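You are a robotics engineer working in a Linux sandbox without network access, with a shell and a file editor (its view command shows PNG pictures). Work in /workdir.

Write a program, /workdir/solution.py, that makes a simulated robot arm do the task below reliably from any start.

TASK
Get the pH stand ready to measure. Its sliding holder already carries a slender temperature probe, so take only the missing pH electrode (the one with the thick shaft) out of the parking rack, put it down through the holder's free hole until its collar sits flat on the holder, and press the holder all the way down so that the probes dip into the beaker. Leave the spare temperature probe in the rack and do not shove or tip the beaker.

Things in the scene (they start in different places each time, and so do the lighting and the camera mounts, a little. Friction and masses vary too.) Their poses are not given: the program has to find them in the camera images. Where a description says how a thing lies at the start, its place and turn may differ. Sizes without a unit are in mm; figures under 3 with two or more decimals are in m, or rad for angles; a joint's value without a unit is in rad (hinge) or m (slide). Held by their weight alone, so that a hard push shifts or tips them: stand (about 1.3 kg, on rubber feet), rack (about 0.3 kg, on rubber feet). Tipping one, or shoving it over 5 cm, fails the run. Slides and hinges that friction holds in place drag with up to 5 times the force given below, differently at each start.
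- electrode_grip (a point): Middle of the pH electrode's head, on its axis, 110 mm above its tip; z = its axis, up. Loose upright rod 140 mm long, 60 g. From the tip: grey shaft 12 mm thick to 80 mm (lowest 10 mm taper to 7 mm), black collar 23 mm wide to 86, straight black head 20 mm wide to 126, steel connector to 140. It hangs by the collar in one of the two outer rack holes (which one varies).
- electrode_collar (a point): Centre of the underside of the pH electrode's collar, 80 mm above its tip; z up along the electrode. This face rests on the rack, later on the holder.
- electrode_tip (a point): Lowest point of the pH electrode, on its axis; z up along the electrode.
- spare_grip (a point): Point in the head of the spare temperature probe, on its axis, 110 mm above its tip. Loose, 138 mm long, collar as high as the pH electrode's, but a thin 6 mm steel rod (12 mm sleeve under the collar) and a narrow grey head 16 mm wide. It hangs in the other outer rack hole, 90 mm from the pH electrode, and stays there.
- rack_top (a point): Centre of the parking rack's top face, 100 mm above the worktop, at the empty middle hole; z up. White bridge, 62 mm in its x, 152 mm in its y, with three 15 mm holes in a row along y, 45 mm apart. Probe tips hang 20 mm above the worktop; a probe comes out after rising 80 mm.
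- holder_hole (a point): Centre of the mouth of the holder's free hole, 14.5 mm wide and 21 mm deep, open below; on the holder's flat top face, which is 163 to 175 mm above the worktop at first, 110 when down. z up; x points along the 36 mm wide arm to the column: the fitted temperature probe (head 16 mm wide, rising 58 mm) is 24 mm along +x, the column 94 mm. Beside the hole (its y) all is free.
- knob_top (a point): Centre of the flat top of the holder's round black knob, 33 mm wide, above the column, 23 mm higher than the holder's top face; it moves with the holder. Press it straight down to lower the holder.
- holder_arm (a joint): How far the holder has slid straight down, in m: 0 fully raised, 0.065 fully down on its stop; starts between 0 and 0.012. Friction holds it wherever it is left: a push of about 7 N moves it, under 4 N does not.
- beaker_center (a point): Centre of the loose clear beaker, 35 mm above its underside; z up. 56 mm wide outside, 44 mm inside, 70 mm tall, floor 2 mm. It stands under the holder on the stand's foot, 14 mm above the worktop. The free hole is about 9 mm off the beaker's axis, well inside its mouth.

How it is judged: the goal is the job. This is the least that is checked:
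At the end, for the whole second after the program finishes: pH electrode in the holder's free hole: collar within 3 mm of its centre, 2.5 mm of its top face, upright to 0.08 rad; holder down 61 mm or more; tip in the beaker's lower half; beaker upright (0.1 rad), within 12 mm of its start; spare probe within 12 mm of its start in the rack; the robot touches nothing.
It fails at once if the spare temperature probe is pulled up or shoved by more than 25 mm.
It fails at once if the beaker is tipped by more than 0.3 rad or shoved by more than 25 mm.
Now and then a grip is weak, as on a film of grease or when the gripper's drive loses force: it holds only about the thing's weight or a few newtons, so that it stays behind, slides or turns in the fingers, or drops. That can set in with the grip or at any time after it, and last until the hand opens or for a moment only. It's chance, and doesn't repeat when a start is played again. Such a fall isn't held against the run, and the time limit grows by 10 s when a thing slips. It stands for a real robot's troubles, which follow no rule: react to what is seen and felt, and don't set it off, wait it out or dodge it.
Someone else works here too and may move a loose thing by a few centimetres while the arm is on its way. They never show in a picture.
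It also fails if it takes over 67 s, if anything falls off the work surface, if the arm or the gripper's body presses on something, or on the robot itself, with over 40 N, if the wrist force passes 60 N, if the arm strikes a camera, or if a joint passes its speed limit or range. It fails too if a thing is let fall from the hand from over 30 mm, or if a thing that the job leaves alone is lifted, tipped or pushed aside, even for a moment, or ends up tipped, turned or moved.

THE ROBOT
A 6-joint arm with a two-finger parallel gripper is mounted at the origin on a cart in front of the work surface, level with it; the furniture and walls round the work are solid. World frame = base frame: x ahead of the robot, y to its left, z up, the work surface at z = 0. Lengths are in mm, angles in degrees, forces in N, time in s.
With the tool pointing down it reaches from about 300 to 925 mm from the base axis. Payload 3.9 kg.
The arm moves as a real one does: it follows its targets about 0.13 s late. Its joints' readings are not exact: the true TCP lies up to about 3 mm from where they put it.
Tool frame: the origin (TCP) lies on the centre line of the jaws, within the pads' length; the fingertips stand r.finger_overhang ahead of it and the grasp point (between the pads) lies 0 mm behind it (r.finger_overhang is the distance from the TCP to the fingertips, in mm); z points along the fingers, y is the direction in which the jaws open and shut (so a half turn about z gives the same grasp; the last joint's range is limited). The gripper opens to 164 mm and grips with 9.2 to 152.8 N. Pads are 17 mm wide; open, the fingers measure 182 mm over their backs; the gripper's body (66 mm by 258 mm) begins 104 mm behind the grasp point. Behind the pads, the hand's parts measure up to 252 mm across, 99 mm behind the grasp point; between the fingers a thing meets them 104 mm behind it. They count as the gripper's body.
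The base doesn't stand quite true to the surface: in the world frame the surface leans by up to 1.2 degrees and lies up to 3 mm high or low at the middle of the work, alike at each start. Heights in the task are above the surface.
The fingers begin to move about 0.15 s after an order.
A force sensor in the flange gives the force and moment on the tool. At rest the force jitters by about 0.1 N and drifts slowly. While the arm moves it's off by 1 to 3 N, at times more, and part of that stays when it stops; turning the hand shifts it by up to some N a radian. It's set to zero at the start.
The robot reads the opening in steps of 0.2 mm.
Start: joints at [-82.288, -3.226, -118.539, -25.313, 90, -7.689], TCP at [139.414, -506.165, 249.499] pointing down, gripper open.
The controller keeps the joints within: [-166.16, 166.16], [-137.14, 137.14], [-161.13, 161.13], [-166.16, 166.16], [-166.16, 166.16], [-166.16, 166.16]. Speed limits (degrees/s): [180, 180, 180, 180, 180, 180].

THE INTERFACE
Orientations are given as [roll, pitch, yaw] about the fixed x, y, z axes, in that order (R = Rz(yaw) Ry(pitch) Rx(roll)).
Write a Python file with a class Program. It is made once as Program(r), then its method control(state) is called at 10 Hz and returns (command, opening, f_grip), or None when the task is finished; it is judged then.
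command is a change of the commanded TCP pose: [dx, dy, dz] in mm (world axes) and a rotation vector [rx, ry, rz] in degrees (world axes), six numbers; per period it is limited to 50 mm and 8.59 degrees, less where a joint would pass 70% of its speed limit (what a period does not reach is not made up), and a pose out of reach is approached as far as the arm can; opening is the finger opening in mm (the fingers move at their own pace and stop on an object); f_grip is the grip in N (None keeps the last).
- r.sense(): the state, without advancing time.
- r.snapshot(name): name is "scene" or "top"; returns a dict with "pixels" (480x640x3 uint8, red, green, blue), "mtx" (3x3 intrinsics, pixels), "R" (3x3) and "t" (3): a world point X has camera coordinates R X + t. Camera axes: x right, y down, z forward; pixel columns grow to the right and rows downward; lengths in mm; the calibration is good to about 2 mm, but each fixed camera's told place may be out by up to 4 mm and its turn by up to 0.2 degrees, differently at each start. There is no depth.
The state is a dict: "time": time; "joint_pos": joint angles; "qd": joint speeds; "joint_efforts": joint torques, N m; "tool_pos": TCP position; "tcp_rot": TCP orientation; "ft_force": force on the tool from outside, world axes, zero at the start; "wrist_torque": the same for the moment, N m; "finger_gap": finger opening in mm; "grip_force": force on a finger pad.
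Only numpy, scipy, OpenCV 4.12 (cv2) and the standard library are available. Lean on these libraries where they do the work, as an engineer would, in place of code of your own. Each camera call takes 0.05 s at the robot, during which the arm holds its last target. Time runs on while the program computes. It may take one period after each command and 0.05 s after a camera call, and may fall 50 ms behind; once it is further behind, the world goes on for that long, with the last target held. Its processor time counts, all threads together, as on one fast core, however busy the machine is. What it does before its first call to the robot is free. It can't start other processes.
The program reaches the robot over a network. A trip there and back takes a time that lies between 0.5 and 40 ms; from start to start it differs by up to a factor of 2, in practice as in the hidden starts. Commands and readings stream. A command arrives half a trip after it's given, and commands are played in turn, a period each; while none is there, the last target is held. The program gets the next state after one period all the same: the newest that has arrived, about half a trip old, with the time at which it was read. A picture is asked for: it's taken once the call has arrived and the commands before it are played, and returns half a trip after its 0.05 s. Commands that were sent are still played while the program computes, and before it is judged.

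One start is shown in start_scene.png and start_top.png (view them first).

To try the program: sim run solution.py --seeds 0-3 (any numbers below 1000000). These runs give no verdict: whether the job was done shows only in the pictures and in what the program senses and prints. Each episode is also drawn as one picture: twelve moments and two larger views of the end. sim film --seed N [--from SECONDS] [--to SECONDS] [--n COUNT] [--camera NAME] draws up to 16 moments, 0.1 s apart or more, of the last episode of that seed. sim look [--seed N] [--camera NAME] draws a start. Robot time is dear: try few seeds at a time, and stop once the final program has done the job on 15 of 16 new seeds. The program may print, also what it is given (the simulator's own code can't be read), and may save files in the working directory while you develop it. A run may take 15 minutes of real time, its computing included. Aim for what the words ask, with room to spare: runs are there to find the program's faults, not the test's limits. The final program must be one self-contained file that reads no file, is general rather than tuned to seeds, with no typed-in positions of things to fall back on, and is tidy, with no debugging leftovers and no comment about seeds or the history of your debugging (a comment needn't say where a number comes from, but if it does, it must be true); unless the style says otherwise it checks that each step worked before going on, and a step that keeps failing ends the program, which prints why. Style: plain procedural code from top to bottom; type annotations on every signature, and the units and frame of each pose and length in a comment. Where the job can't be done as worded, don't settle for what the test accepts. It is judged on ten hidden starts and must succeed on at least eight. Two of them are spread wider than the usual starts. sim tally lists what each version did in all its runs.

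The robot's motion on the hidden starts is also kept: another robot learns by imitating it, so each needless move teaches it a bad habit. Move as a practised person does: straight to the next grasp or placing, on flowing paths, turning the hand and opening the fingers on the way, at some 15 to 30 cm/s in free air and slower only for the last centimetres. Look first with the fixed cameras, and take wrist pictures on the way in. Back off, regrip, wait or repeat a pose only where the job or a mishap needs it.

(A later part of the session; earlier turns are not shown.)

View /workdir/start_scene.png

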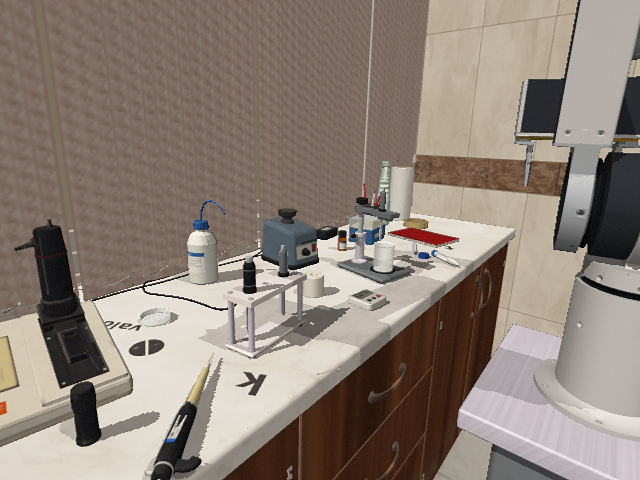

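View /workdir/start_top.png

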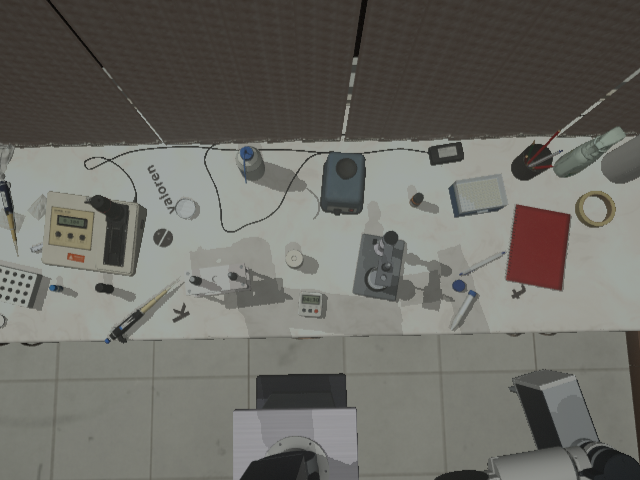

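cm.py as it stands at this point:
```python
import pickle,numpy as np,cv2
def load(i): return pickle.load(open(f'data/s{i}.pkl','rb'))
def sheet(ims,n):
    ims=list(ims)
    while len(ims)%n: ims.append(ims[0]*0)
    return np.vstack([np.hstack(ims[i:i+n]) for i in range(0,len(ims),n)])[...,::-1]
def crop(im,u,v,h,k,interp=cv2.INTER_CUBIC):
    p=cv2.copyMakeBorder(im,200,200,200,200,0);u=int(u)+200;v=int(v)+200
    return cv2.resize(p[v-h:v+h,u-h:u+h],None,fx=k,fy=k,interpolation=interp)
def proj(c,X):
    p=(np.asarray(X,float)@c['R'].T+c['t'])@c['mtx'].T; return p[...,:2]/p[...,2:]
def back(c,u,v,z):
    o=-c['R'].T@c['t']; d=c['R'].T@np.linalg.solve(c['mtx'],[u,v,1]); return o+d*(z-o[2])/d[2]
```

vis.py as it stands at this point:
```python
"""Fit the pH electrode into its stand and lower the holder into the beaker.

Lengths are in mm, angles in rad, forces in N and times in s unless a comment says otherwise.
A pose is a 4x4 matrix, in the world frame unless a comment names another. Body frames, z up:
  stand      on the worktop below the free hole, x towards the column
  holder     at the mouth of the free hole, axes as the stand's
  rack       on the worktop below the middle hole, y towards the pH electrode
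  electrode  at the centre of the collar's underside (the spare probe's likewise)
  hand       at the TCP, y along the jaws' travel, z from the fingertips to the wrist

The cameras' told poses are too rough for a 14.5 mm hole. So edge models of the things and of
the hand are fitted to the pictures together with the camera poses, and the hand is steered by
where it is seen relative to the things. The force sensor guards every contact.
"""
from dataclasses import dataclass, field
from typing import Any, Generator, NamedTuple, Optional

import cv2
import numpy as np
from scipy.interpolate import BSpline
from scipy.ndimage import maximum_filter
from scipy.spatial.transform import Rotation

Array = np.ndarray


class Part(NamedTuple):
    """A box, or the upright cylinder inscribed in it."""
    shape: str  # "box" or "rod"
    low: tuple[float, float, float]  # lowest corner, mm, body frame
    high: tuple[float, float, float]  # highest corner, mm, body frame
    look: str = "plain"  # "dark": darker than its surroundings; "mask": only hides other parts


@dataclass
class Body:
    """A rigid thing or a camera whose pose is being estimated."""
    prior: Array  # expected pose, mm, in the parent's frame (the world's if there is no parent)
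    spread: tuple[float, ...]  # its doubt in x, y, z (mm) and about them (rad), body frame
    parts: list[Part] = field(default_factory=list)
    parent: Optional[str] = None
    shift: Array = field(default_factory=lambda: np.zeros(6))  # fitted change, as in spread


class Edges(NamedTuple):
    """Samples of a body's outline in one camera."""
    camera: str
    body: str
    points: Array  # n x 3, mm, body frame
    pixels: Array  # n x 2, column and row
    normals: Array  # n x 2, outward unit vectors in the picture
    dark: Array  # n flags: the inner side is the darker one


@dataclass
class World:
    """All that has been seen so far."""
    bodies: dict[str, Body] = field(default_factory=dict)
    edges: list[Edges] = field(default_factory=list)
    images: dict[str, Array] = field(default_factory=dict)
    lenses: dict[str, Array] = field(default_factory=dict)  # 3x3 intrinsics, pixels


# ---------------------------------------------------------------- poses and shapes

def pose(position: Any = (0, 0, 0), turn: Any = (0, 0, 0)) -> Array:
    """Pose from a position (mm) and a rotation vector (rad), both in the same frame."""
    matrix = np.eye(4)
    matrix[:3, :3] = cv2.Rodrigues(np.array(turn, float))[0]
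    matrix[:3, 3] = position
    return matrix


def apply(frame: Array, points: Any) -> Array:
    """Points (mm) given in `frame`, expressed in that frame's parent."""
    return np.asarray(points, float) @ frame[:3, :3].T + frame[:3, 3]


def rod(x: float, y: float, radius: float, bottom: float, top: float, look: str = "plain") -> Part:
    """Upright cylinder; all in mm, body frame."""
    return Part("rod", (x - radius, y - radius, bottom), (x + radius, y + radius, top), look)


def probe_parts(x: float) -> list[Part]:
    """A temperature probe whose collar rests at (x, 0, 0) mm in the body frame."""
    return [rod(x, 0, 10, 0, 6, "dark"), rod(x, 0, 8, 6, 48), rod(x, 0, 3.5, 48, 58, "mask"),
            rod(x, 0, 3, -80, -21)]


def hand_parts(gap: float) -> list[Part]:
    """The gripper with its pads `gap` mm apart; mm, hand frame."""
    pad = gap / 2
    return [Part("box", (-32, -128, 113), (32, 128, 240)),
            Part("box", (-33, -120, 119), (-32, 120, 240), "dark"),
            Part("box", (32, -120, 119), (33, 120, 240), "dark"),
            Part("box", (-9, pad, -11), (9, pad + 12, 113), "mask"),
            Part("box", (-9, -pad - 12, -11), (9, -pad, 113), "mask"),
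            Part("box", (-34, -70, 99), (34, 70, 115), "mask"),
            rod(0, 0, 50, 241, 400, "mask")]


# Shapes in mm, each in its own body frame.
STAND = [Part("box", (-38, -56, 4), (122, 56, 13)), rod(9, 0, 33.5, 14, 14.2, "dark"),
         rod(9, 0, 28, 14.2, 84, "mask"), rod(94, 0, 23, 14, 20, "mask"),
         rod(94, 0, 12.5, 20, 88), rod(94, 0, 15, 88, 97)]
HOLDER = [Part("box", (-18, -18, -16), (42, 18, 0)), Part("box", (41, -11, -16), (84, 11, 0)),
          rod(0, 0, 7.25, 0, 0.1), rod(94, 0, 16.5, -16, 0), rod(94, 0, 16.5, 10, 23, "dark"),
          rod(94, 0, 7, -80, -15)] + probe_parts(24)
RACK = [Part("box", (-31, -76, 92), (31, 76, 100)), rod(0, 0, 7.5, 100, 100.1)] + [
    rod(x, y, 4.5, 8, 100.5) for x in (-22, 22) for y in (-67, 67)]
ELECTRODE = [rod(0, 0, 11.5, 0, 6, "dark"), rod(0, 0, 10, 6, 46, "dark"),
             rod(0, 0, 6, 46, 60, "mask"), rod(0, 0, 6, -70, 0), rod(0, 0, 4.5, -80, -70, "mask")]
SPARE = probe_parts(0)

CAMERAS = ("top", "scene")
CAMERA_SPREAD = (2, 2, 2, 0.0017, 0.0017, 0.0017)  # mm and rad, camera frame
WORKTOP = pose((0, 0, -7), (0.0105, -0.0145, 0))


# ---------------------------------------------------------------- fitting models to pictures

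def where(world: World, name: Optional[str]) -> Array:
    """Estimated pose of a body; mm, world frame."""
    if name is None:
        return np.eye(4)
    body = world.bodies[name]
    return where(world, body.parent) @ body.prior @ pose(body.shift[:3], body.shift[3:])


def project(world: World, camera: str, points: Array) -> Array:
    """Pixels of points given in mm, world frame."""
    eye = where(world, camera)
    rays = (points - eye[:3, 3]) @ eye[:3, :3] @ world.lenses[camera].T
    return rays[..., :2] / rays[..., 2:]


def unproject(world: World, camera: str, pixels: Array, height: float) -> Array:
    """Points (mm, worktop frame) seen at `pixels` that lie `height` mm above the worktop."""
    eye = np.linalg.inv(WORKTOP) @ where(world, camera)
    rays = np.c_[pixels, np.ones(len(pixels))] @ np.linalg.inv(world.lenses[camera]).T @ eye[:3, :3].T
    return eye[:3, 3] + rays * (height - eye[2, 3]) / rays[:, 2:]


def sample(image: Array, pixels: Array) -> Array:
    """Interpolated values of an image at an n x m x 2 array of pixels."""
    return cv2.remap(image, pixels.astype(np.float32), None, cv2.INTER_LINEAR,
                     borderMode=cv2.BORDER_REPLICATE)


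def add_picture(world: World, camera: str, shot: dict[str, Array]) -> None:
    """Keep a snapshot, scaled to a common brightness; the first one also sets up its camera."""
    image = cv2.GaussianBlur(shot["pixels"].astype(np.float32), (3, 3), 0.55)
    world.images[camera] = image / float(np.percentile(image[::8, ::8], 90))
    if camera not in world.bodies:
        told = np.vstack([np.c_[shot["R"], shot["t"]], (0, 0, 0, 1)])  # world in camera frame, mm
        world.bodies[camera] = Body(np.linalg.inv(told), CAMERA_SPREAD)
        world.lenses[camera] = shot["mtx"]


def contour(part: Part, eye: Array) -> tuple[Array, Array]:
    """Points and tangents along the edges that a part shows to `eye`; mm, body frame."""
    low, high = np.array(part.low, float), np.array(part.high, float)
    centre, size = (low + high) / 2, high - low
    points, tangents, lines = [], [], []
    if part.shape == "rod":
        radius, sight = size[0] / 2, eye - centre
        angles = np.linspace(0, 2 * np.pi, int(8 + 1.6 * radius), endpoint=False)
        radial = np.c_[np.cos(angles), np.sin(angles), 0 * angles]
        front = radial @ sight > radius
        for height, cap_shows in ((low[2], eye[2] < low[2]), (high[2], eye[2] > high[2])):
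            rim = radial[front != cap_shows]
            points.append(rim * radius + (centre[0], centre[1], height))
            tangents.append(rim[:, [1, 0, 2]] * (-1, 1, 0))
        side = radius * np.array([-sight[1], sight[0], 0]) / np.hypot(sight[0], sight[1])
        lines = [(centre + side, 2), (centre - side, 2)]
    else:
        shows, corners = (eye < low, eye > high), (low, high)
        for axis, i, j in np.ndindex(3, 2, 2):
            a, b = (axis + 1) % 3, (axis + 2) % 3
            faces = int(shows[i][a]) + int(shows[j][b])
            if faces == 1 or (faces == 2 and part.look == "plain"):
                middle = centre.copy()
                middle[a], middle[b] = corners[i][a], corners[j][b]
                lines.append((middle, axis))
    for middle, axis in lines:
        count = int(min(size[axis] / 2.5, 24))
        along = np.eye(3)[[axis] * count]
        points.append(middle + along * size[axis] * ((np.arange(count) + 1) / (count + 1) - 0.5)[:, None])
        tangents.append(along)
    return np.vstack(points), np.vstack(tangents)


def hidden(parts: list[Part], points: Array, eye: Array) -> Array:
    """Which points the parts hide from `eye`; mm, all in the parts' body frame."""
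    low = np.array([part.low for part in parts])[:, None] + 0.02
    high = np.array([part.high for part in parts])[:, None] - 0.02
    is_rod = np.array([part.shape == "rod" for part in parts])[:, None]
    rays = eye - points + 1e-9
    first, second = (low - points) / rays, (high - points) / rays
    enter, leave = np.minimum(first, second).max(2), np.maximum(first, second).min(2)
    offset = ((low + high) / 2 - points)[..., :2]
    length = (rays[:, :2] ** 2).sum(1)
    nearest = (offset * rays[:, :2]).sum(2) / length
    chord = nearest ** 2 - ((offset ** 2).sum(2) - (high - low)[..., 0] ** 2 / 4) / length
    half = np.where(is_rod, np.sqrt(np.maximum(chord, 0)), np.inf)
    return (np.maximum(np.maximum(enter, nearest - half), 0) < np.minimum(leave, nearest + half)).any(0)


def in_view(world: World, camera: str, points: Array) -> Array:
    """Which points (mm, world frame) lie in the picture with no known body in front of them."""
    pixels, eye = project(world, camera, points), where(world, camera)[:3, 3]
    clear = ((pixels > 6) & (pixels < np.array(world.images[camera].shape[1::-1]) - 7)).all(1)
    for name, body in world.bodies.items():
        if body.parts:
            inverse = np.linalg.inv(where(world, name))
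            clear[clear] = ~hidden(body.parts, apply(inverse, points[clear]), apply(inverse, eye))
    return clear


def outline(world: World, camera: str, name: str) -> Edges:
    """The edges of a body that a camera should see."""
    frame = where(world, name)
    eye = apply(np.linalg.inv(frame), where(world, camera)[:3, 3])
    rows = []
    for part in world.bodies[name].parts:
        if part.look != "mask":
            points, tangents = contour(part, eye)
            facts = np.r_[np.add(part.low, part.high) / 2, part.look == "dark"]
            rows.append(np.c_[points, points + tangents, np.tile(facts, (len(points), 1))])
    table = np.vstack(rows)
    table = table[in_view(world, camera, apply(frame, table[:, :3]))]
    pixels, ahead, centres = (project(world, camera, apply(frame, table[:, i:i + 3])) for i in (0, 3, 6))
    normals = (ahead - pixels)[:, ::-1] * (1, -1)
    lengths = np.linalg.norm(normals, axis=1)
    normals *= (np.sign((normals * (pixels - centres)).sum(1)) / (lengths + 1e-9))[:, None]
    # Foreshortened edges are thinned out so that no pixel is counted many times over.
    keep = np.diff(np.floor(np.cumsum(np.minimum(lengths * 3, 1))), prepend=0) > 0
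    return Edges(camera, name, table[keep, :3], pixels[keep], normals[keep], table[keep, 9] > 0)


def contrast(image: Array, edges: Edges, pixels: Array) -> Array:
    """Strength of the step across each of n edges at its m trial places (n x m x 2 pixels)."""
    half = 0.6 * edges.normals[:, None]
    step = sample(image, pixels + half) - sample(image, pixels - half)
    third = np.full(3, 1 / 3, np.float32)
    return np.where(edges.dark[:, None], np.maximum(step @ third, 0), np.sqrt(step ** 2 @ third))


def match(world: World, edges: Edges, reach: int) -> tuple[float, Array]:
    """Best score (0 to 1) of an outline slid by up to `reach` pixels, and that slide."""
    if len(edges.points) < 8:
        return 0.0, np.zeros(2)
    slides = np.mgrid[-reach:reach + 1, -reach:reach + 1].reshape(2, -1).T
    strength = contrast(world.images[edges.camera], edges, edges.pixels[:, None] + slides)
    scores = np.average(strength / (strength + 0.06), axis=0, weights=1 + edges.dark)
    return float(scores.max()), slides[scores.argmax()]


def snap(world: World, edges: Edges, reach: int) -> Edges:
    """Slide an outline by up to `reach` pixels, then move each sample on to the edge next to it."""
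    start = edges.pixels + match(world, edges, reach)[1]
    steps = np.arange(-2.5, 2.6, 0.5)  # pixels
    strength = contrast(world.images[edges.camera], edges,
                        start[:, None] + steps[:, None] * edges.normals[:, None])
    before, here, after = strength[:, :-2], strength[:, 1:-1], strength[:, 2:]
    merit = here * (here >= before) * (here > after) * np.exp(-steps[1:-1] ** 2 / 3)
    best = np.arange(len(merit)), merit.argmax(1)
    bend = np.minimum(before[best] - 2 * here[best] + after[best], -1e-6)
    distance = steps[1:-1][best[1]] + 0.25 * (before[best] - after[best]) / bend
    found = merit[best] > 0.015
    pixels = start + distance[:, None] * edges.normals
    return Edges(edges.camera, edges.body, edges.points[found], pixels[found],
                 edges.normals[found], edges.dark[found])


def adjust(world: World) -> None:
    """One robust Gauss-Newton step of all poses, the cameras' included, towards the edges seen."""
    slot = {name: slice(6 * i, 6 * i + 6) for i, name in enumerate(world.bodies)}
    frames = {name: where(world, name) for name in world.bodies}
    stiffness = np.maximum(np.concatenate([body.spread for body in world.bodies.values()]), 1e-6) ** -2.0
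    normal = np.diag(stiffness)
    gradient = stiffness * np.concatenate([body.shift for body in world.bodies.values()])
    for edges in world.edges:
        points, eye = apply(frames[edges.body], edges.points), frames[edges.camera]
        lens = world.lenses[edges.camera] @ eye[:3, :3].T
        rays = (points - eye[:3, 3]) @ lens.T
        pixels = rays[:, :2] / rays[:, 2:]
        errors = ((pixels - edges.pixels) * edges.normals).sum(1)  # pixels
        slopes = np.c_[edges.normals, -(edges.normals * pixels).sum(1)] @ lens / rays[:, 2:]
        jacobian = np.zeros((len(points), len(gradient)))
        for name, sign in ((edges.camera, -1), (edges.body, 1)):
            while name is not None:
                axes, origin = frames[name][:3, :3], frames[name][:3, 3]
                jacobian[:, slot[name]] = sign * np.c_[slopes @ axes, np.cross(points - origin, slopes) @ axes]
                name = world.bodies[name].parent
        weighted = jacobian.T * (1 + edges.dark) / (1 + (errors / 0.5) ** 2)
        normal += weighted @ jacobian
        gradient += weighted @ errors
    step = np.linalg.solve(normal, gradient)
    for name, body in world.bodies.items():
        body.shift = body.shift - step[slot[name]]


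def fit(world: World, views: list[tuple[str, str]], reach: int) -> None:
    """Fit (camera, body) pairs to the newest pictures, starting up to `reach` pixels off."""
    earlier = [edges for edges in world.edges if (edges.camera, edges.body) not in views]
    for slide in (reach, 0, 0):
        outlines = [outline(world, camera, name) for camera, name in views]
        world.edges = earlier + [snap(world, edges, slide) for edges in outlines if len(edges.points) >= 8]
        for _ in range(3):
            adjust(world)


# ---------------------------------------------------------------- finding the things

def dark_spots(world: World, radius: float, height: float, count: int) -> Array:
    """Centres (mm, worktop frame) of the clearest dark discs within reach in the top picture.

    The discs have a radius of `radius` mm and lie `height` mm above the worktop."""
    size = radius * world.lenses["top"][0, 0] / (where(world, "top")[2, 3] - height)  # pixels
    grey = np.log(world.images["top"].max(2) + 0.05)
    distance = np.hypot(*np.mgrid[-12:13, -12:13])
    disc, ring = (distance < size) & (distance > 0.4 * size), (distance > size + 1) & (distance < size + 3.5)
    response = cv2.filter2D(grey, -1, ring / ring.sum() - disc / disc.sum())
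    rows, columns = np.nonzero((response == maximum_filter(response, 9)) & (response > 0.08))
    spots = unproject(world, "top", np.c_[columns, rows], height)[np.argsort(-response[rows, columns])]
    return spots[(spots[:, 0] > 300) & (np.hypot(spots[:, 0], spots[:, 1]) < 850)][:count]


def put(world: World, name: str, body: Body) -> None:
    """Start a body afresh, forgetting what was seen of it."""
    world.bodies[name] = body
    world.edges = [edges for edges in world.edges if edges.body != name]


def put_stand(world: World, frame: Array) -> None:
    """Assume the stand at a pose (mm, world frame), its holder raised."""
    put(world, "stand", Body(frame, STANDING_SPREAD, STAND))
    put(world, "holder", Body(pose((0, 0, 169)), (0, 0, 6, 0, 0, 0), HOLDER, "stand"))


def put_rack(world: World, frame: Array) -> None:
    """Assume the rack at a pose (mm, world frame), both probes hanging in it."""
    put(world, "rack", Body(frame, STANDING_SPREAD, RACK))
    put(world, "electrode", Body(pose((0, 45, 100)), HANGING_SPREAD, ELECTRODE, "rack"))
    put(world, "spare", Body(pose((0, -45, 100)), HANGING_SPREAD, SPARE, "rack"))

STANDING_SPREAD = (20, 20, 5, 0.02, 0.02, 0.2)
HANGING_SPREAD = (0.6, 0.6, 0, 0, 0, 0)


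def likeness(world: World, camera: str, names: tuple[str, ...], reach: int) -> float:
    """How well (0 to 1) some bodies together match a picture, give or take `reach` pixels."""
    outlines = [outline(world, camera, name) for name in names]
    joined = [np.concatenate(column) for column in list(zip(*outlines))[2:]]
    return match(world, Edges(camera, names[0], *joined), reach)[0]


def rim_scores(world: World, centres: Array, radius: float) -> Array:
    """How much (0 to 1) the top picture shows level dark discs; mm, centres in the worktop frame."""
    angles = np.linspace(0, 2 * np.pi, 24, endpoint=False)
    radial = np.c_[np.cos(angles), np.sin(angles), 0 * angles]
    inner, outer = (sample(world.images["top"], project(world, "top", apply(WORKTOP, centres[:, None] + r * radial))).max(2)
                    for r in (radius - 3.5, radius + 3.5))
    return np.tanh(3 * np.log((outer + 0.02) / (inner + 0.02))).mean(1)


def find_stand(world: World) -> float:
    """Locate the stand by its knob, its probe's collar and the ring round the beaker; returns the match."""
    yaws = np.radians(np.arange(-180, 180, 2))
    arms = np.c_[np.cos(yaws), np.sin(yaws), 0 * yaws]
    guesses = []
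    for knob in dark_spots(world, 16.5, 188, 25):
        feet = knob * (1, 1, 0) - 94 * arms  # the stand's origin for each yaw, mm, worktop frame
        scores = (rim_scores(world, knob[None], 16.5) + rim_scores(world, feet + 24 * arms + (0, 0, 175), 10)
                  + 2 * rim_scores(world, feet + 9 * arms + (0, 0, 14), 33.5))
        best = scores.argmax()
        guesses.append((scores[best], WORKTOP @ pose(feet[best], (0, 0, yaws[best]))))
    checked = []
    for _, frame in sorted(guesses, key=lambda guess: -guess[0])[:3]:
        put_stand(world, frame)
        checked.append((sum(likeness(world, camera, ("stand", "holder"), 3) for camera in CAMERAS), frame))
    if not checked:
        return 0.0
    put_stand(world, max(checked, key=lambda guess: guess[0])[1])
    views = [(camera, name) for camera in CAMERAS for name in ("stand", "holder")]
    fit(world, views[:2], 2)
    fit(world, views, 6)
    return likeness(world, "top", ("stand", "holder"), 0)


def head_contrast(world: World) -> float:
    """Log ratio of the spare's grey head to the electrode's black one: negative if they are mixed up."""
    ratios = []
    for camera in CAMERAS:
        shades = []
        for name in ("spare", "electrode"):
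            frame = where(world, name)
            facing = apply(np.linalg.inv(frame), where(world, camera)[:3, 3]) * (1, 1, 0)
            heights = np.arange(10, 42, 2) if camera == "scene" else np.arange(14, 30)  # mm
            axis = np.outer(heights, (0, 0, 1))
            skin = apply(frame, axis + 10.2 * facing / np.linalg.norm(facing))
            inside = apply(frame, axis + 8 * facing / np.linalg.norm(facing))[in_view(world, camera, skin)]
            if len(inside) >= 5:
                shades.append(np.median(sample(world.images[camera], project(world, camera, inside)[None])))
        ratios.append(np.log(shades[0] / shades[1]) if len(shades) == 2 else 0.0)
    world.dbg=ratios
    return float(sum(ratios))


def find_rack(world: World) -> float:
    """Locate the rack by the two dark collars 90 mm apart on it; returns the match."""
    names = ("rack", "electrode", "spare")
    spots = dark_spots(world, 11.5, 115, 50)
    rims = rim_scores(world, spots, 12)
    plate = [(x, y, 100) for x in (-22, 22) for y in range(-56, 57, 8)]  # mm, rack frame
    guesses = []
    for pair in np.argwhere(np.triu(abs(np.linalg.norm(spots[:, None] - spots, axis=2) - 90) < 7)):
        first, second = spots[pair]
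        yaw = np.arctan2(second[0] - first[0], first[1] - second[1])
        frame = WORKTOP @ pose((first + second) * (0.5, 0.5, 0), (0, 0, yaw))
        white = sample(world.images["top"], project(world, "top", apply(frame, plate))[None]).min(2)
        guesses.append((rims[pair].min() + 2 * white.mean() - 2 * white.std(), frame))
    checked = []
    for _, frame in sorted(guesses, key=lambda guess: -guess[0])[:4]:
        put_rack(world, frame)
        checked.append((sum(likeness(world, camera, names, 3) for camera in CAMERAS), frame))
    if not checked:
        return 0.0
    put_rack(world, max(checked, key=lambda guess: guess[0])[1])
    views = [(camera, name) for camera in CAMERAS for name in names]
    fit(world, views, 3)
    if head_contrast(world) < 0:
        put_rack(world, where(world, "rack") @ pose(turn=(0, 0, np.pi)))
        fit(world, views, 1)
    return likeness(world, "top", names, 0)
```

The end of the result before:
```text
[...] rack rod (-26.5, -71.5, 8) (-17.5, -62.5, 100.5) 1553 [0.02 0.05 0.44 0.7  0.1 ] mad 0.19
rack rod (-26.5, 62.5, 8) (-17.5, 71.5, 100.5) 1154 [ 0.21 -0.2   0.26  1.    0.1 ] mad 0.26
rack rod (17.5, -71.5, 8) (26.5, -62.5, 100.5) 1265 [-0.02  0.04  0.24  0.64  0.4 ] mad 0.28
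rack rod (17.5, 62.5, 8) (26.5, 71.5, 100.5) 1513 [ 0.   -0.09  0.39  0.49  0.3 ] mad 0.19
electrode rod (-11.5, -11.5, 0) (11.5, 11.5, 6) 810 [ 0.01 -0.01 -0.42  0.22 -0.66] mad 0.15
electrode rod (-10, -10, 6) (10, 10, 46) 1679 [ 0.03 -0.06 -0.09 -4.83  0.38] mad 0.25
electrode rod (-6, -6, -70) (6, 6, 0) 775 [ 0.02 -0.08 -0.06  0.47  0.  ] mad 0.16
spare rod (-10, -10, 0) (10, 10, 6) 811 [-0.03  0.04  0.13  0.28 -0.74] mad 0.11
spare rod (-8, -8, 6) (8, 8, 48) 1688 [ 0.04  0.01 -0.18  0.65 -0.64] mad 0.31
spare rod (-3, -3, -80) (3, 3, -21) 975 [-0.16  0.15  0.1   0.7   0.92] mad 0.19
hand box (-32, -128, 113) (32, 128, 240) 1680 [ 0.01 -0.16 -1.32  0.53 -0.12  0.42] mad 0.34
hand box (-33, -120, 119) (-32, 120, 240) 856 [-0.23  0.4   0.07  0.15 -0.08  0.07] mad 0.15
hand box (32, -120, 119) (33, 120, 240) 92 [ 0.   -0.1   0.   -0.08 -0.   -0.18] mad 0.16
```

```bash
cd /workdir; export OMP_NUM_THREADS=1; python3 - <<'E'
s=open('vis.py').read()
for a,b in [('(-38, -56, 4), (122, 56, 13)','(-40, -58, 3), (125, 58, 11.5)'),('rod(9, 0, 33.5, 14, 14.2','rod(9, 0, 33.5, 14.2, 14.4'),('28, 14.2, 84','28, 14.4, 84'),
('23, 14, 20, "mask"','23, 11, 20, "mask"'),('12.5, 20, 88','12.5, 23, 88'),('15, 88, 97','14.7, 87, 97.5'),
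('(-18, -18, -16), (42, 18, 0)','(-19, -18, -16), (41, 18, 0)'),('(41, -11, -16), (84, 11, 0)','(36, -11, -15.8), (90, 11, -0.2)'),
('rod(94, 0, 16.5, -16, 0)','rod(94, 0, 17.5, -16, 0)'),('16.5, 10, 23, "dark"','16.1, 10, 22.6, "dark"'),('(-31, -76, 92), (31, 76, 100)','(-30.8, -75.7, 90.3), (30.8, 75.7, 100)'),
('4.5, 8, 100.5','4.9, 8.7, 100.6'),('11.5, 0, 6, "dark"), rod(0, 0, 10, 6, 46','11.1, 0, 5.5, "dark"), rod(0, 0, 10, 3, 46'),('10, 0, 6, "dark"), rod(x, 0, 8, 6, 48)','10.2, 0, 5.3, "dark"), rod(x, 0, 7.9, 6.5, 47.3)'),('3, -80, -21','3, -79, -21'),
('(-32, -128, 113)','(-32, -128, 111.5)'),('(-33, -120, 119), (-32, 120, 240)','(-33.2, -119.8, 119), (-32, 119.8, 240)'),('(32, -120, 119), (33, 120, 240)','(32, -119.8, 119), (33.2, 119.8, 240)'),
('pose((0, 0, -7), (0.0105, -0.0145, 0))','pose((0, 0, -5), (0.0125, -0.014, 0))'),('from scipy.interpolate import BSpline\n',''),
('\nSTANDING_SPREAD = (20, 20, 5, 0.02, 0.02, 0.2)\nHANGING_SPREAD = (0.6, 0.6, 0, 0, 0, 0)\n',''),
('CAMERA_SPREAD = ','STANDING_SPREAD = (20, 20, 1.5, 0.003, 0.003, 0.2)\nHANGING_SPREAD = (0.6, 0.6, 0, 0, 0, 0)\nHAND_SPREAD = (1.5, 1.5, 1.5, 0.002, 0.002, 0.002)\nCAMERA_SPREAD = '),('Any, Generator','Any, Callable, Generator')]:
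    assert a in s,a
    s=s.replace(a,b)
open('vis.py','w').write(s)
E
cat > mot.py <<'E'


# ---------------------------------------------------------------- moving the arm

Order = tuple[Array, float, float]
Steps = Generator[Order, None, Any]
PERIOD = 0.1
FAST = 280.0
ACCELERATION = 700.0
GRIP_HEIGHT = 30.0
UP = WORKTOP[:3, 2]


@dataclass
class Arm:
    """The robot and what it was last told."""
    robot: Any
    state: dict[str, Any]
    target: Array  # commanded hand pose, mm, world frame as the cameras see it
    opening: float = 46.0  # mm
    grip: float = 20.0  # N


class Failure(Exception):
    """A step that cannot be completed."""


def reported_pose(state: dict[str, Any]) -> Array:
    """Hand pose by the joint readings; mm, world frame."""
    tool = Rotation.from_euler("xyz", state["tcp_rot"], degrees=True).as_rotvec()
    return pose(state["tool_pos"], tool) @ pose(turn=(np.pi, 0, 0))


def turn_between(start: Array, goal: Array) -> Array:
    """Rotation vector (rad, world axes) that turns one pose into another."""
    return Rotation.from_matrix(goal[:3, :3] @ start[:3, :3].T).as_rotvec()


def step_to(arm: Arm, goal: Array) -> Order:
    """The order that takes the hand to a nearby pose (mm, world frame) in one period."""
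    change = np.r_[goal[:3, 3] - arm.target[:3, 3], np.degrees(turn_between(arm.target, goal))]
    arm.target = goal
    return change, arm.opening, arm.grip


def settle(arm: Arm) -> Steps:
    """Let the arm catch up with its target."""
    for _ in range(4):
        yield step_to(arm, arm.target)
        if abs(arm.state["qd"]).max() < 3:  # degrees/s
            return


def rounded(corners: list[Array], blend: float) -> Array:
    """Dense path by way of `corners`, each cut from up to `blend` before it; mm, world frame."""
    u = np.linspace(0, 1, 16)[:, None]
    path = [corners[0][None]]
    for i in range(1, len(corners) - 1):
        ends = []
        for j in (i - 1, i + 1):
            leg = corners[j] - corners[i]
            share = 0.95 if j in (0, len(corners) - 1) else 0.5
            ends.append(corners[i] + leg * min(share, blend / (np.linalg.norm(leg) + 1e-6)))
        path.append((1 - u) ** 2 * ends[0] + 2 * u * (1 - u) * corners[i] + u ** 2 * ends[1])
    return np.vstack(path + [corners[-1]])


def trajectory(start: Array, goal: Array, via: tuple[Array, ...] = (), blend: float = 80,
               slow: tuple[tuple[float, float, float], ...] = (), straight: float = 0) -> list[Array]:
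    """Hand poses, one per period, on a flowing path from `start` to `goal`; mm, world frame.

    `slow` lists stretches as (from, to) in mm before the goal and their speed in mm/s.
    The hand does not turn during the first `straight` mm."""
    path = rounded([start[:3, 3], *via, goal[:3, 3]], blend)
    marks = np.r_[0, np.cumsum(np.linalg.norm(np.diff(path, axis=0), axis=1) + 1e-6)]
    length, turn = marks[-1], turn_between(start, goal)
    along = np.linspace(0, length, 300)
    turned = 0.5 - 0.5 * np.cos(np.interp(along, (min(straight, length / 2), length), (0, np.pi)))
    limit = np.minimum(FAST, 1.3 / (np.gradient(turned, along) * np.linalg.norm(turn) + 1e-9))
    for far, near, speed in slow:
        limit[(length - along <= far) & (length - along >= near) & (limit > speed)] = speed
    limit[[0, -1]] = 0
    speeds = np.sqrt((limit ** 2 + 2 * ACCELERATION * abs(along[:, None] - along)).min(1))
    times = np.r_[0, np.cumsum(2 * np.diff(along) / (speeds[1:] + speeds[:-1]))]
    poses = []
    for mark in np.interp(np.linspace(0, times[-1], int(times[-1] / PERIOD) + 2)[1:], times, along):
        frame = pose(turn=turn * np.interp(mark, along, turned)) @ start
        frame[:3, 3] = [np.interp(mark, marks, axis) for axis in path.T]
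        poses.append(frame)
    return poses


def follow(arm: Arm, poses: list[Array], stop: Optional[Callable[[], bool]] = None) -> Steps:
    """Play hand poses (mm, world frame); returns False if `stop` cut the move short."""
    for goal in poses:
        yield step_to(arm, goal)
        if stop and stop():
            return False
    return True


def look(arm: Arm, world: World) -> str:
    """Take both pictures and locate the resting hand in them; returns the hand's body name."""
    for camera in CAMERAS:
        add_picture(world, camera, arm.robot.snapshot(camera))
        if camera == CAMERAS[0]:
            arm.state = arm.robot.sense()
    hands = [name for name in world.bodies if name.startswith("hand")]
    for name in hands:
        world.bodies[name].parts = []
    hand = f"hand {len(hands)}"
    put(world, hand, Body(reported_pose(arm.state), HAND_SPREAD, hand_parts(arm.state["finger_gap"])))
    fit(world, [(camera, hand) for camera in CAMERAS], 4)
    print(' look', arm.state['time'], 'lag', arm.state['tool_pos'] - arm.target[:3, 3], world.bodies[hand].shift * [1, 1, 1, 1e3, 1e3, 1e3])
    arm.target = where(world, hand)
    return hand


def job(arm: Arm, world: World) -> Steps:
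    for camera in CAMERAS:
        add_picture(world, camera, arm.robot.snapshot(camera))
    print(find_stand(world), find_rack(world))
    L = lambda: print(' like', np.array([likeness(world, c, n, 0) for c in CAMERAS for n in (("stand", "holder"), ("rack", "spare"), ("electrode",))]))
    L()
    def grasp():
        g = where(world, "stand"); g[:3, 3] = apply(where(world, "electrode"), (0, 0, GRIP_HEIGHT)); return g
    hover = pose(60 * UP) @ grasp()
    over = hover[:3, 3] + 100 * UP
    yield from follow(arm, trajectory(arm.target, hover, (arm.target[:3, 3] * (.7, .7, 0) + over * (.3, .3, 1), over)))
    yield from settle(arm)
    hand = look(arm, world); L()
    yield from follow(arm, trajectory(arm.target, grasp()))
    arm.opening = 0
    for _ in range(8):
        yield step_to(arm, arm.target)
        if arm.state['grip_force'] > 10: break
    held = np.linalg.inv(arm.target) @ where(world, "electrode")
    holder = where(world, "holder")
    hover = holder @ pose((0, 0, GRIP_HEIGHT + 112))
    side = np.sign(apply(np.linalg.inv(holder), arm.target[:3, 3])[1])
    top = arm.target[:3, 3] + UP * ((hover - arm.target)[:3, 3] @ UP)
    yield from follow(arm, trajectory(arm.target, hover, (top, apply(hover, (-5, 60 * side, 0))), straight=90))
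    yield from settle(arm)
    hand = look(arm, world)
    put(world, "electrode", Body(pose((0, 0, -GRIP_HEIGHT)), (0.7, 0.1, 2, 0.001, 0.01, 0), ELECTRODE, hand))
    L()
    fit(world, [("scene", "electrode"), ("scene", "holder")], 2); L()
    print('held', world.bodies['electrode'].shift * [1, 1, 1, 1e3, 1e3, 1e3])
    arm.target = where(world, hand)
    seat = where(world, "holder") @ np.linalg.inv(where(world, "electrode")) @ arm.target
    rest = arm.state['ft_force']
    ok = yield from follow(arm, trajectory(arm.target, pose(-2 * UP) @ seat, (seat[:3, 3] + 100 * UP,), 10, ((86, 72, 25), (72, 0, 150), (5, 0, 8))),
                           lambda: (arm.state['ft_force'] - rest)[2] > 4)
    print('insert', ok, (arm.target - seat)[:3, 3])
    if (arm.target - seat)[2, 3] > 10: return
    arm.opening = 40
    for _ in range(3): yield step_to(arm, arm.target)
    knob = where(world, "holder") @ pose((94, 0, 23 + 11))
    stop = where(world, "stand") @ pose((94, 0, 133 + 11))
    for g in trajectory(arm.target, pose(-4 * UP) @ stop, (seat[:3, 3] + 65 * UP, knob[:3, 3] + 61 * UP), 25, ((knob[2, 3] - stop[2, 3] + 8, 0, 40), (7, 0, 5))):
        if np.linalg.norm((g - seat)[:2, 3]) > 30: arm.opening = 0
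        yield step_to(arm, g)
        if (arm.state['ft_force'] - rest)[2] > 40: break
    print('stop z', stop[2, 3], knob[2,3], arm.target[2, 3])
    yield from follow(arm, trajectory(arm.target, pose(40 * UP) @ arm.target))


class Program:
    """Runs the job, one order per call."""

    def __init__(self, r: Any) -> None:
        state = r.sense()
        self.arm = Arm(r, state, reported_pose(state))
        self.steps = job(self.arm, World())

    def control(self, state: dict[str, Any]) -> Optional[Order]:
        self.arm.state = state
        try:
            return next(self.steps, None)
        except Failure as failure:
            print(f"Giving up: {failure}")
            return None
E
cat > wrap.py <<'E'

import pickle
np.set_printoptions(precision=2,suppress=True,linewidth=200)
class Spy:
    def __init__(s,r): s.r=r; s.shots=[]; s.finger_overhang=r.finger_overhang
    def sense(s): return s.r.sense()
    def snapshot(s,n):
        d=s.r.snapshot(n); s.shots.append((n,d,s.r.sense())); return d
Base=Program
class Program(Base):
    def __init__(s,r): s.spy=Spy(r); s.log=[]; s.f=None; s.n=0; Base.__init__(s,s.spy)
    def control(s,st):
        o=Base.control(s,st)
        if s.f is None:
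            h=int(abs(s.spy.shots[0][1]['t'][0])*1e6)%100000; print('ID',h); s.f=open(f'data/t_{h}.pkl','wb')
        pickle.dump((st,o,s.arm.target,s.spy.shots[s.n:]),s.f); s.f.flush(); s.n=len(s.spy.shots)
        return o
E
cat > go.sh <<'E'
cat ${SRC:-solution.py} wrap.py $EXTRA > dbg.py
sim run dbg.py --seeds $1 > out.txt; grep -v -e ' ID ' -e printed out.txt
awk '/^seed/{s=$2; sub(":","",s)} / ID /{print "mv data/t_"$2".pkl data/r"s".pkl"}' out.txt | sh
E
cat >> cm.py <<'E'
def run(i):
    L=[];f=open(f'data/r{i}.pkl','rb')
    while 1:
        try:L.append(pickle.load(f))
        except EOFError:return L
E
cat > lg.py <<'E'
from cm import *
import sys
np.set_printoptions(precision=1,suppress=True,linewidth=200,floatmode='fixed',sign=' ')
for st,o,T,sh in run(sys.argv[1]):
    if float(sys.argv[2])<=st['time']<=float(sys.argv[3]):print('%.2f'%st['time'],st['tool_pos'],'cz %.1f'%T[2,3],st['ft_force'],'gap %.1f g %.1f'%(st['finger_gap'],st['grip_force']),o and o[1],'PIC'*bool(sh))
E
SRC="vis.py mot.py" sh go.sh 0-2; python3 lg.py 0 2.5 99
python3 -c "
from cm import *
d=load(0)
for z in (170,190,210,230):print(z,proj(d['scene'],back(d['top'],243,150,z)))"
```

```text
seed 0: ran (15.32 s, 0.62 s of it while the program computed)
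  peaks (forces smoothed over 0.04 s; joint_speed as a share of its limit): {'wrist_N': 40.04, 'joint_speed': 0.31}
    0.6585488452738713 0.5940449062152766
     like [0.66 0.54 0.85 0.6  0.67 0.83]
     look 3.1083 lag [ 0.2  -0.27  0.99] [-0.2  -0.56  0.49 -1.36  2.    1.39]
     like [0.66 0.44 0.   0.6  0.59 0.79]
     look 6.6583 lag [-0.05  0.04 -1.12] [ 0.68 -0.69  0.98 -1.51  1.2   1.7 ]
     like [0.67 0.53 0.   0.57 0.69 0.48]
     like [0.67 0.53 0.   0.57 0.69 0.48]
    held [ 0.03 -0.    0.81 -0.01 -0.33  0.  ]
    insert False [ 0.02  0.02 -1.62]
    stop z 147.55605860507632 201.90784143053907 143.55676308439655
seed 1: ran (16.6 s, 0.62 s of it while the program computed)
  peaks (forces smoothed over 0.04 s; joint_speed as a share of its limit): {'wrist_N': 47.11, 'joint_speed': 0.27}
    0.6345917029659552 0.6613512275887005
     like [0.63 0.62 0.84 0.68 0.72 0.76]
     look 4.1417 lag [ 0.03 -0.35  1.33] [-0.29  0.34  0.27 -1.03  1.69  5.12]
     like [0.64 0.25 0.8  0.68 0.67 0.75]
     look 8.0083 lag [ 0.27  0.23 -1.2 ] [ 0.24  1.21 -0.2   0.1   0.51 -0.13]
     like [0.68 0.61 0.   0.67 0.73 0.59]
     like [0.68 0.61 0.   0.67 0.73 0.62]
    held [ 0.29 -0.    0.62  0.   -8.46 -0.  ]
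    insert True [ 0.03  0.02 -2.  ]
    stop z 143.28343598437434 207.65502503603585 139.78061528861554
seed 2: ran (15.48 s, 0.59 s of it while the program computed)
  peaks (forces smoothed over 0.04 s; joint_speed as a share of its limit): {'wrist_N': 44.63, 'joint_speed': 0.27}
    0.6387655250592665 0.6765834065959041
     like [0.64 0.64 0.82 0.63 0.66 0.8 ]
     look 2.8083 lag [ 0.36 -0.51  1.54] [-0.07  0.76  0.37 -0.81  1.28  2.04]
     like [0.64 0.33 0.   0.63 0.68 0.79]
     look 6.9417 lag [-0.79 -0.96 -1.54] [ 0.35 -0.35  0.82 -0.91  0.37 -0.07]
     like [0.72 0.64 0.   0.63 0.67 0.52]
     like [0.71 0.64 0.   0.63 0.67 0.54]
    held [ 0.33  0.01  0.91 -0.04  4.45  0.  ]
    insert False [ 0.02  0.02 -1.61]
    stop z 147.83161614228962 205.29617637313316 143.83232062160985
seed 0 drawn, picture: /workdir/pics/film_29_0.png
seed 1 drawn, picture: /workdir/pics/film_29_1.png
seed 2 drawn, picture: /workdir/pics/film_29_2.png
3 run
2.52 [ 424.0 -193.1  234.1] cz 191.8 [-6.8 -1.0 -0.4] gap 46.0 g 0.0 46.0 
2.62 [ 426.3 -189.9  214.0] cz 188.3 [-6.6 -1.9 -1.6] gap 46.0 g 0.0 46.0 
2.73 [ 426.8 -188.9  199.9] cz 188.3 [-7.0 -1.5 -2.4] gap 46.0 g 0.0 46.0 
2.83 [ 427.0 -188.6  192.4] cz 188.3 [-7.4 -1.8 -0.8] gap 46.0 g 0.0 46.0 
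2.92 [ 427.3 -188.8  190.0] cz 188.3 [-6.6 -2.0 -0.4] gap 46.0 g 0.0 46.0 
3.02 [ 427.6 -188.9  189.5] cz 186.3 [-6.9 -1.7  0.1] gap 46.0 g 0.0 46.0 PIC
3.38 [ 427.6 -188.8  188.8] cz 176.1 [-7.1 -2.0  0.6] gap 46.0 g 0.0 46.0 
3.48 [ 427.8 -188.9  186.8] cz 159.1 [-7.4 -1.5  1.7] gap 46.0 g 0.0 46.0 
3.58 [ 428.1 -189.0  179.8] cz 142.1 [-7.4 -2.0  1.5] gap 46.0 g 0.0 46.0 
3.67 [ 428.6 -188.5  166.6] cz 131.9 [-7.8 -1.7  0.8] gap 46.0 g 0.0 46.0 
3.77 [ 428.9 -187.7  150.5] cz 128.5 [-7.0 -2.5 -0.4] gap 46.0 g 0.0 46.0 
3.88 [ 428.9 -186.9  137.3] cz 128.5 [-6.8 -1.6 -1.4] gap 46.0 g 0.0 0 
3.98 [ 429.0 -186.4  130.1] cz 128.5 [-7.2 -1.9 -1.1] gap 46.0 g 0.0 0 
4.08 [ 429.3 -186.3  128.0] cz 128.5 [-7.3 -1.5 -0.0] gap 45.4 g 0.0 0 
4.17 [ 429.5 -186.3  127.7] cz 128.5 [-7.3 -1.5  0.2] gap 34.5 g 0.0 0 
4.28 [ 429.7 -186.2  127.7] cz 128.5 [-7.4 -1.4  0.8] gap 20.2 g 0.7 0 
4.38 [ 429.7 -186.2  127.7] cz 131.9 [-7.3 -1.8  0.8] gap 19.5 g 20.0 0 
4.47 [ 429.7 -186.2  127.7] cz 141.9 [-7.4 -1.6  0.8] gap 19.5 g 20.0 0 
4.58 [ 428.6 -185.5  128.4] cz 158.6 [-7.5 -1.5 -2.9] gap 19.5 g 20.0 0 
4.67 [ 428.6 -185.5  135.1] cz 182.1 [-7.3 -1.9 -2.7] gap 19.5 g 20.0 0 
4.78 [ 428.8 -185.6  148.2] cz 209.4 [-7.7 -2.5 -2.5] gap 19.5 g 20.0 0 
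4.88 [ 428.8 -185.7  167.6] cz 236.8 [-7.2 -2.0 -2.6] gap 19.5 g 20.0 0 
4.97 [ 429.0 -186.2  192.2] cz 263.5 [-7.2 -2.4 -1.9] gap 19.5 g 20.0 0 
5.08 [ 429.0 -186.3  219.1] cz 286.3 [-7.9 -3.8 -1.8] gap 19.5 g 20.0 0 
5.17 [ 429.9 -183.6  246.0] cz 300.2 [-8.5 -5.0 -0.9] gap 19.5 g 20.0 0 
5.28 [ 433.1 -174.1  270.7] cz 305.5 [-8.2 -4.7  0.3] gap 19.5 g 20.0 0 
5.38 [ 439.2 -156.8  289.1] cz 306.2 [-7.9 -3.0  1.3] gap 19.5 g 20.0 0 
5.47 [ 447.1 -134.1  299.4] cz 306.7 [-7.7 -2.7  0.8] gap 19.5 g 20.0 0 
5.58 [ 455.7 -109.0  303.7] cz 307.1 [-7.7 -2.1  0.3] gap 19.5 g 20.0 0 
5.67 [464.5 -83.2 304.9] cz 307.6 [-6.8 -2.3  0.1] gap 19.5 g 20.0 0 
5.78 [473.2 -57.4 305.3] cz 308.1 [-7.4 -2.8 -0.6] gap 19.5 g 20.0 0 
5.88 [482.6 -31.7 305.9] cz 308.5 [-7.2 -2.8 -0.4] gap 19.5 g 20.0 0 
5.97 [492.2  -6.2 306.4] cz 308.9 [-7.2 -2.3  0.0] gap 19.5 g 20.0 0 
6.08 [ 502.3   18.9  306.8] cz 309.1 [-7.4 -0.8 -0.6] gap 19.5 g 20.0 0 
6.17 [ 512.0   42.0  307.2] cz 309.3 [-7.3 -1.1  0.3] gap 19.5 g 20.0 0 
6.28 [ 520.1   60.3  307.4] cz 309.4 [-7.1 -0.4 -0.5] gap 19.5 g 20.0 0 
6.38 [ 526.1   72.7  307.7] cz 309.4 [-6.0 -0.5 -1.0] gap 19.5 g 20.0 0 
6.47 [ 529.5   79.0  308.0] cz 309.4 [-7.1 -0.6 -0.3] gap 19.5 g 20.0 0 
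6.58 [ 530.8   81.1  308.1] cz 306.0 [-7.4 -1.8 -0.9] gap 19.5 g 20.0 0 PIC
6.99 [ 531.5   81.7  308.4] cz 296.4 [-7.6 -1.8 -1.0] gap 19.5 g 20.0 0 
7.09 [ 532.4   81.9  307.6] cz 285.0 [-7.8 -1.6  1.1] gap 19.5 g 20.0 0 
7.19 [ 532.1   82.4  300.9] cz 279.9 [-7.0 -1.4  0.7] gap 19.5 g 20.0 0 
7.29 [ 531.6   82.9  290.5] cz 277.5 [-7.7 -2.0 -1.6] gap 19.5 g 20.0 0 
7.39 [ 531.2   83.1  282.3] cz 275.1 [-7.2 -1.7 -0.8] gap 19.5 g 20.0 0 
7.49 [ 531.3   83.2  278.3] cz 272.7 [-7.0 -1.5 -0.4] gap 19.5 g 20.0 0 
7.59 [ 531.5   83.3  275.8] cz 270.3 [-6.9 -1.5 -0.6] gap 19.5 g 20.0 0 
7.69 [ 531.5   83.3  273.3] cz 267.9 [-6.8 -1.3 -0.3] gap 19.5 g 20.0 0 
7.79 [ 531.5   83.3  270.9] cz 264.8 [-6.9 -1.3 -0.6] gap 19.5 g 20.0 0 
7.89 [ 531.5   83.3  268.4] cz 256.2 [-6.8 -1.7 -0.0] gap 19.5 g 20.0 0 
7.99 [ 531.6   83.4  265.5] cz 242.4 [-7.6 -2.3  0.5] gap 19.5 g 20.0 0 
8.09 [ 531.9   83.4  259.4] cz 228.0 [-7.3 -1.3  1.4] gap 19.5 g 20.0 0 
8.19 [ 532.0   83.6  248.4] cz 213.7 [-7.2 -1.5  0.6] gap 19.5 g 20.0 0 
8.29 [ 532.1   83.8  234.8] cz 203.4 [-6.9 -2.0 -0.3] gap 19.5 g 20.0 0 
8.39 [ 532.2   83.9  220.7] cz 199.5 [-7.4 -1.9 -0.5] gap 19.5 g 20.0 0 
8.49 [ 532.1   84.0  208.6] cz 198.7 [-7.0 -1.6 -1.5] gap 19.5 g 20.0 0 
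8.59 [ 532.1   84.2  201.4] cz 197.9 [-7.2 -1.9 -1.9] gap 19.5 g 20.0 0 
8.69 [ 532.3   84.2  198.8] cz 197.2 [-7.4 -1.9 -0.7] gap 19.5 g 20.0 0 
8.79 [ 532.5   84.2  197.8] cz 196.4 [-7.0 -1.8 -0.4] gap 19.5 g 20.0 0 
8.89 [ 532.6   84.3  197.0] cz 195.6 [-7.4 -1.7 -0.2] gap 19.5 g 20.0 0 
8.99 [ 532.5   84.2  196.1] cz 194.9 [-7.4 -2.0  0.0] gap 19.5 g 20.0 0 
9.09 [ 533.0   84.2  195.9] cz 194.9 [-10.3  -2.1   7.7] gap 19.5 g 20.0 40 
9.19 [ 533.5   84.3  195.7] cz 194.9 [-10.4  -2.3   9.4] gap 19.5 g 20.0 40 
9.29 [ 533.5   84.2  195.4] cz 194.9 [-6.3 -2.1  2.5] gap 20.2 g 0.1 40 
9.39 [ 532.7   84.2  194.2] cz 198.3 [-7.4 -1.5 -0.2] gap 31.0 g 0.0 40 
9.49 [ 532.6   84.3  194.1] cz 208.4 [-6.8 -1.9  0.6] gap 38.8 g 0.0 40 
9.59 [ 531.3   84.3  194.4] cz 225.3 [-7.2 -2.0 -1.8] gap 39.9 g 0.0 40 
9.69 [ 531.4   84.2  201.4] cz 248.7 [-6.7 -1.9 -2.2] gap 39.9 g 0.0 40 
9.79 [ 531.6   84.2  214.9] cz 261.8 [-7.9 -1.4 -2.1] gap 39.9 g 0.0 40 
9.89 [ 533.3   83.7  234.2] cz 262.3 [-11.6  -0.8   0.2] gap 39.9 g 0.0 0 
9.99 [ 545.6   79.0  252.1] cz 261.3 [-10.7   0.2   1.6] gap 39.9 g 0.0 0 
10.09 [ 566.7   70.4  260.4] cz 242.3 [-7.8 -1.3  1.8] gap 39.5 g 0.0 0 
10.19 [ 590.4   60.5  260.9] cz 223.1 [-5.8 -1.4  3.8] gap 28.6 g 0.0 0 
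10.29 [ 608.7   52.9  250.6] cz 210.6 [-4.4 -3.1  2.0] gap 14.1 g 0.0 0 
10.39 [ 617.0   49.7  233.8] cz 204.6 [-5.7 -1.8 -1.0] gap 2.4 g 0.0 0 
10.49 [ 618.7   49.2  218.5] cz 200.7 [-6.9 -2.5 -1.5] gap 0.4 g 0.0 0 
10.59 [ 619.1   49.1  208.8] cz 196.8 [-6.8 -1.4 -0.4] gap 0.4 g 0.0 0 
10.69 [ 619.5   48.9  203.3] cz 192.9 [-6.8 -1.7  0.3] gap 0.4 g 0.0 0 
10.79 [ 620.1   48.8  199.8] cz 188.9 [-13.5  -2.0  10.2] gap 0.4 g 4.8 0 
10.89 [ 620.2   48.9  195.9] cz 185.0 [-12.9  -1.3  10.1] gap 0.4 g 4.8 0 
10.99 [ 620.2   48.9  191.9] cz 181.1 [-13.0  -0.8   9.3] gap 0.4 g 4.8 0 
11.09 [ 620.3   48.9  188.0] cz 177.1 [-13.3  -1.2   9.6] gap 0.4 g 4.8 0 
11.19 [ 620.3   48.9  184.0] cz 173.2 [-13.7  -0.5   9.4] gap 0.4 g 4.8 0 
11.29 [ 620.4   49.0  180.1] cz 169.3 [-14.0  -0.9   9.5] gap 0.4 g 4.8 0 
11.39 [ 620.4   49.0  176.1] cz 165.3 [-13.5  -0.4   9.9] gap 0.4 g 4.8 0 
11.49 [ 620.5   49.0  172.2] cz 161.4 [-13.8  -0.1   9.2] gap 0.4 g 4.8 0 
11.59 [ 620.5   49.1  168.2] cz 157.5 [-13.7   0.3  10.2] gap 0.4 g 4.8 0 
11.69 [ 620.5   49.1  164.2] cz 153.6 [-13.9  -0.3  10.2] gap 0.4 g 4.8 0 
11.79 [ 620.5   49.2  160.2] cz 150.5 [-13.5   0.2   9.3] gap 0.4 g 4.8 0 
11.89 [ 620.6   49.2  156.3] cz 150.1 [-13.1  -0.1   9.3] gap 0.4 g 4.8 0 
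11.99 [ 620.6   49.3  152.9] cz 149.6 [-13.7   0.8   9.0] gap 0.4 g 4.7 0 
12.09 [ 620.4   49.3  150.9] cz 149.1 [-13.6   1.0   9.2] gap 0.4 g 4.6 0 
12.19 [ 620.5   49.3  150.2] cz 148.6 [-13.9   0.7   8.9] gap 0.4 g 4.5 0 
12.29 [ 620.5   49.4  149.7] cz 148.1 [-14.4   1.0   9.2] gap 0.4 g 4.5 0 
12.39 [ 620.5   49.3  149.2] cz 147.6 [-14.3   1.1   9.4] gap 0.4 g 4.5 0 
12.49 [ 620.6   49.3  148.7] cz 147.1 [-14.0   1.3   9.6] gap 0.4 g 4.5 0 
12.59 [ 620.9   49.3  148.6] cz 146.6 [-15.6  -0.0  13.5] gap 0.4 g 6.7 0 
12.69 [ 621.3   49.2  148.6] cz 146.1 [-16.6  -1.3  16.7] gap 0.4 g 8.3 0 
12.79 [ 621.6   49.1  148.6] cz 145.6 [-17.0  -1.3  19.7] gap 0.4 g 9.8 0 
12.89 [ 622.0   48.9  148.6] cz 145.1 [-18.0  -2.4  22.8] gap 0.4 g 11.3 0 
12.99 [ 622.4   48.8  148.6] cz 144.6 [-18.4  -3.1  26.0] gap 0.4 g 12.8 0 
13.09 [ 622.8   48.7  148.6] cz 144.3 [-19.2  -3.2  28.6] gap 0.4 g 14.2 0 
13.19 [ 623.1   48.5  148.6] cz 144.0 [-19.7  -3.8  31.5] gap 0.4 g 15.6 0 
13.29 [ 623.5   48.4  148.6] cz 143.8 [-20.7  -4.6  33.6] gap 0.4 g 16.8 0 
13.39 [ 623.7   48.4  148.7] cz 143.6 [-21.0  -4.9  35.4] gap 0.4 g 17.6 0 
13.49 [ 623.9   48.2  148.7] cz 146.8 [-22.0  -4.8  36.7] gap 0.4 g 18.3 0 
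13.59 [ 624.1   48.2  148.7] cz 156.4 [-22.0  -4.9  37.2] gap 0.4 g 18.6 0 
13.69 [ 623.0   48.5  148.7] cz 170.8 [-16.2  -0.9  23.7] gap 0.4 g 11.7 0 
13.79 [ 619.3   49.1  150.3] cz 180.4 [-8.2 -2.3 -2.9] gap 0.4 g 0.0 0 
13.89 [ 619.1   49.2  161.0] cz 183.5 [-7.3 -1.5 -0.7] gap 0.4 g 0.0 0 
13.99 [ 619.5   49.1  172.4] cz 183.5 [-7.5 -1.6  1.5] gap 0.4 g 0.0 None 
170 [171.81718278 229.72922726]
190 [173.69461447 220.61630361]
210 [175.59901796 211.37246064]
230 [177.5309787 201.9948567]
```

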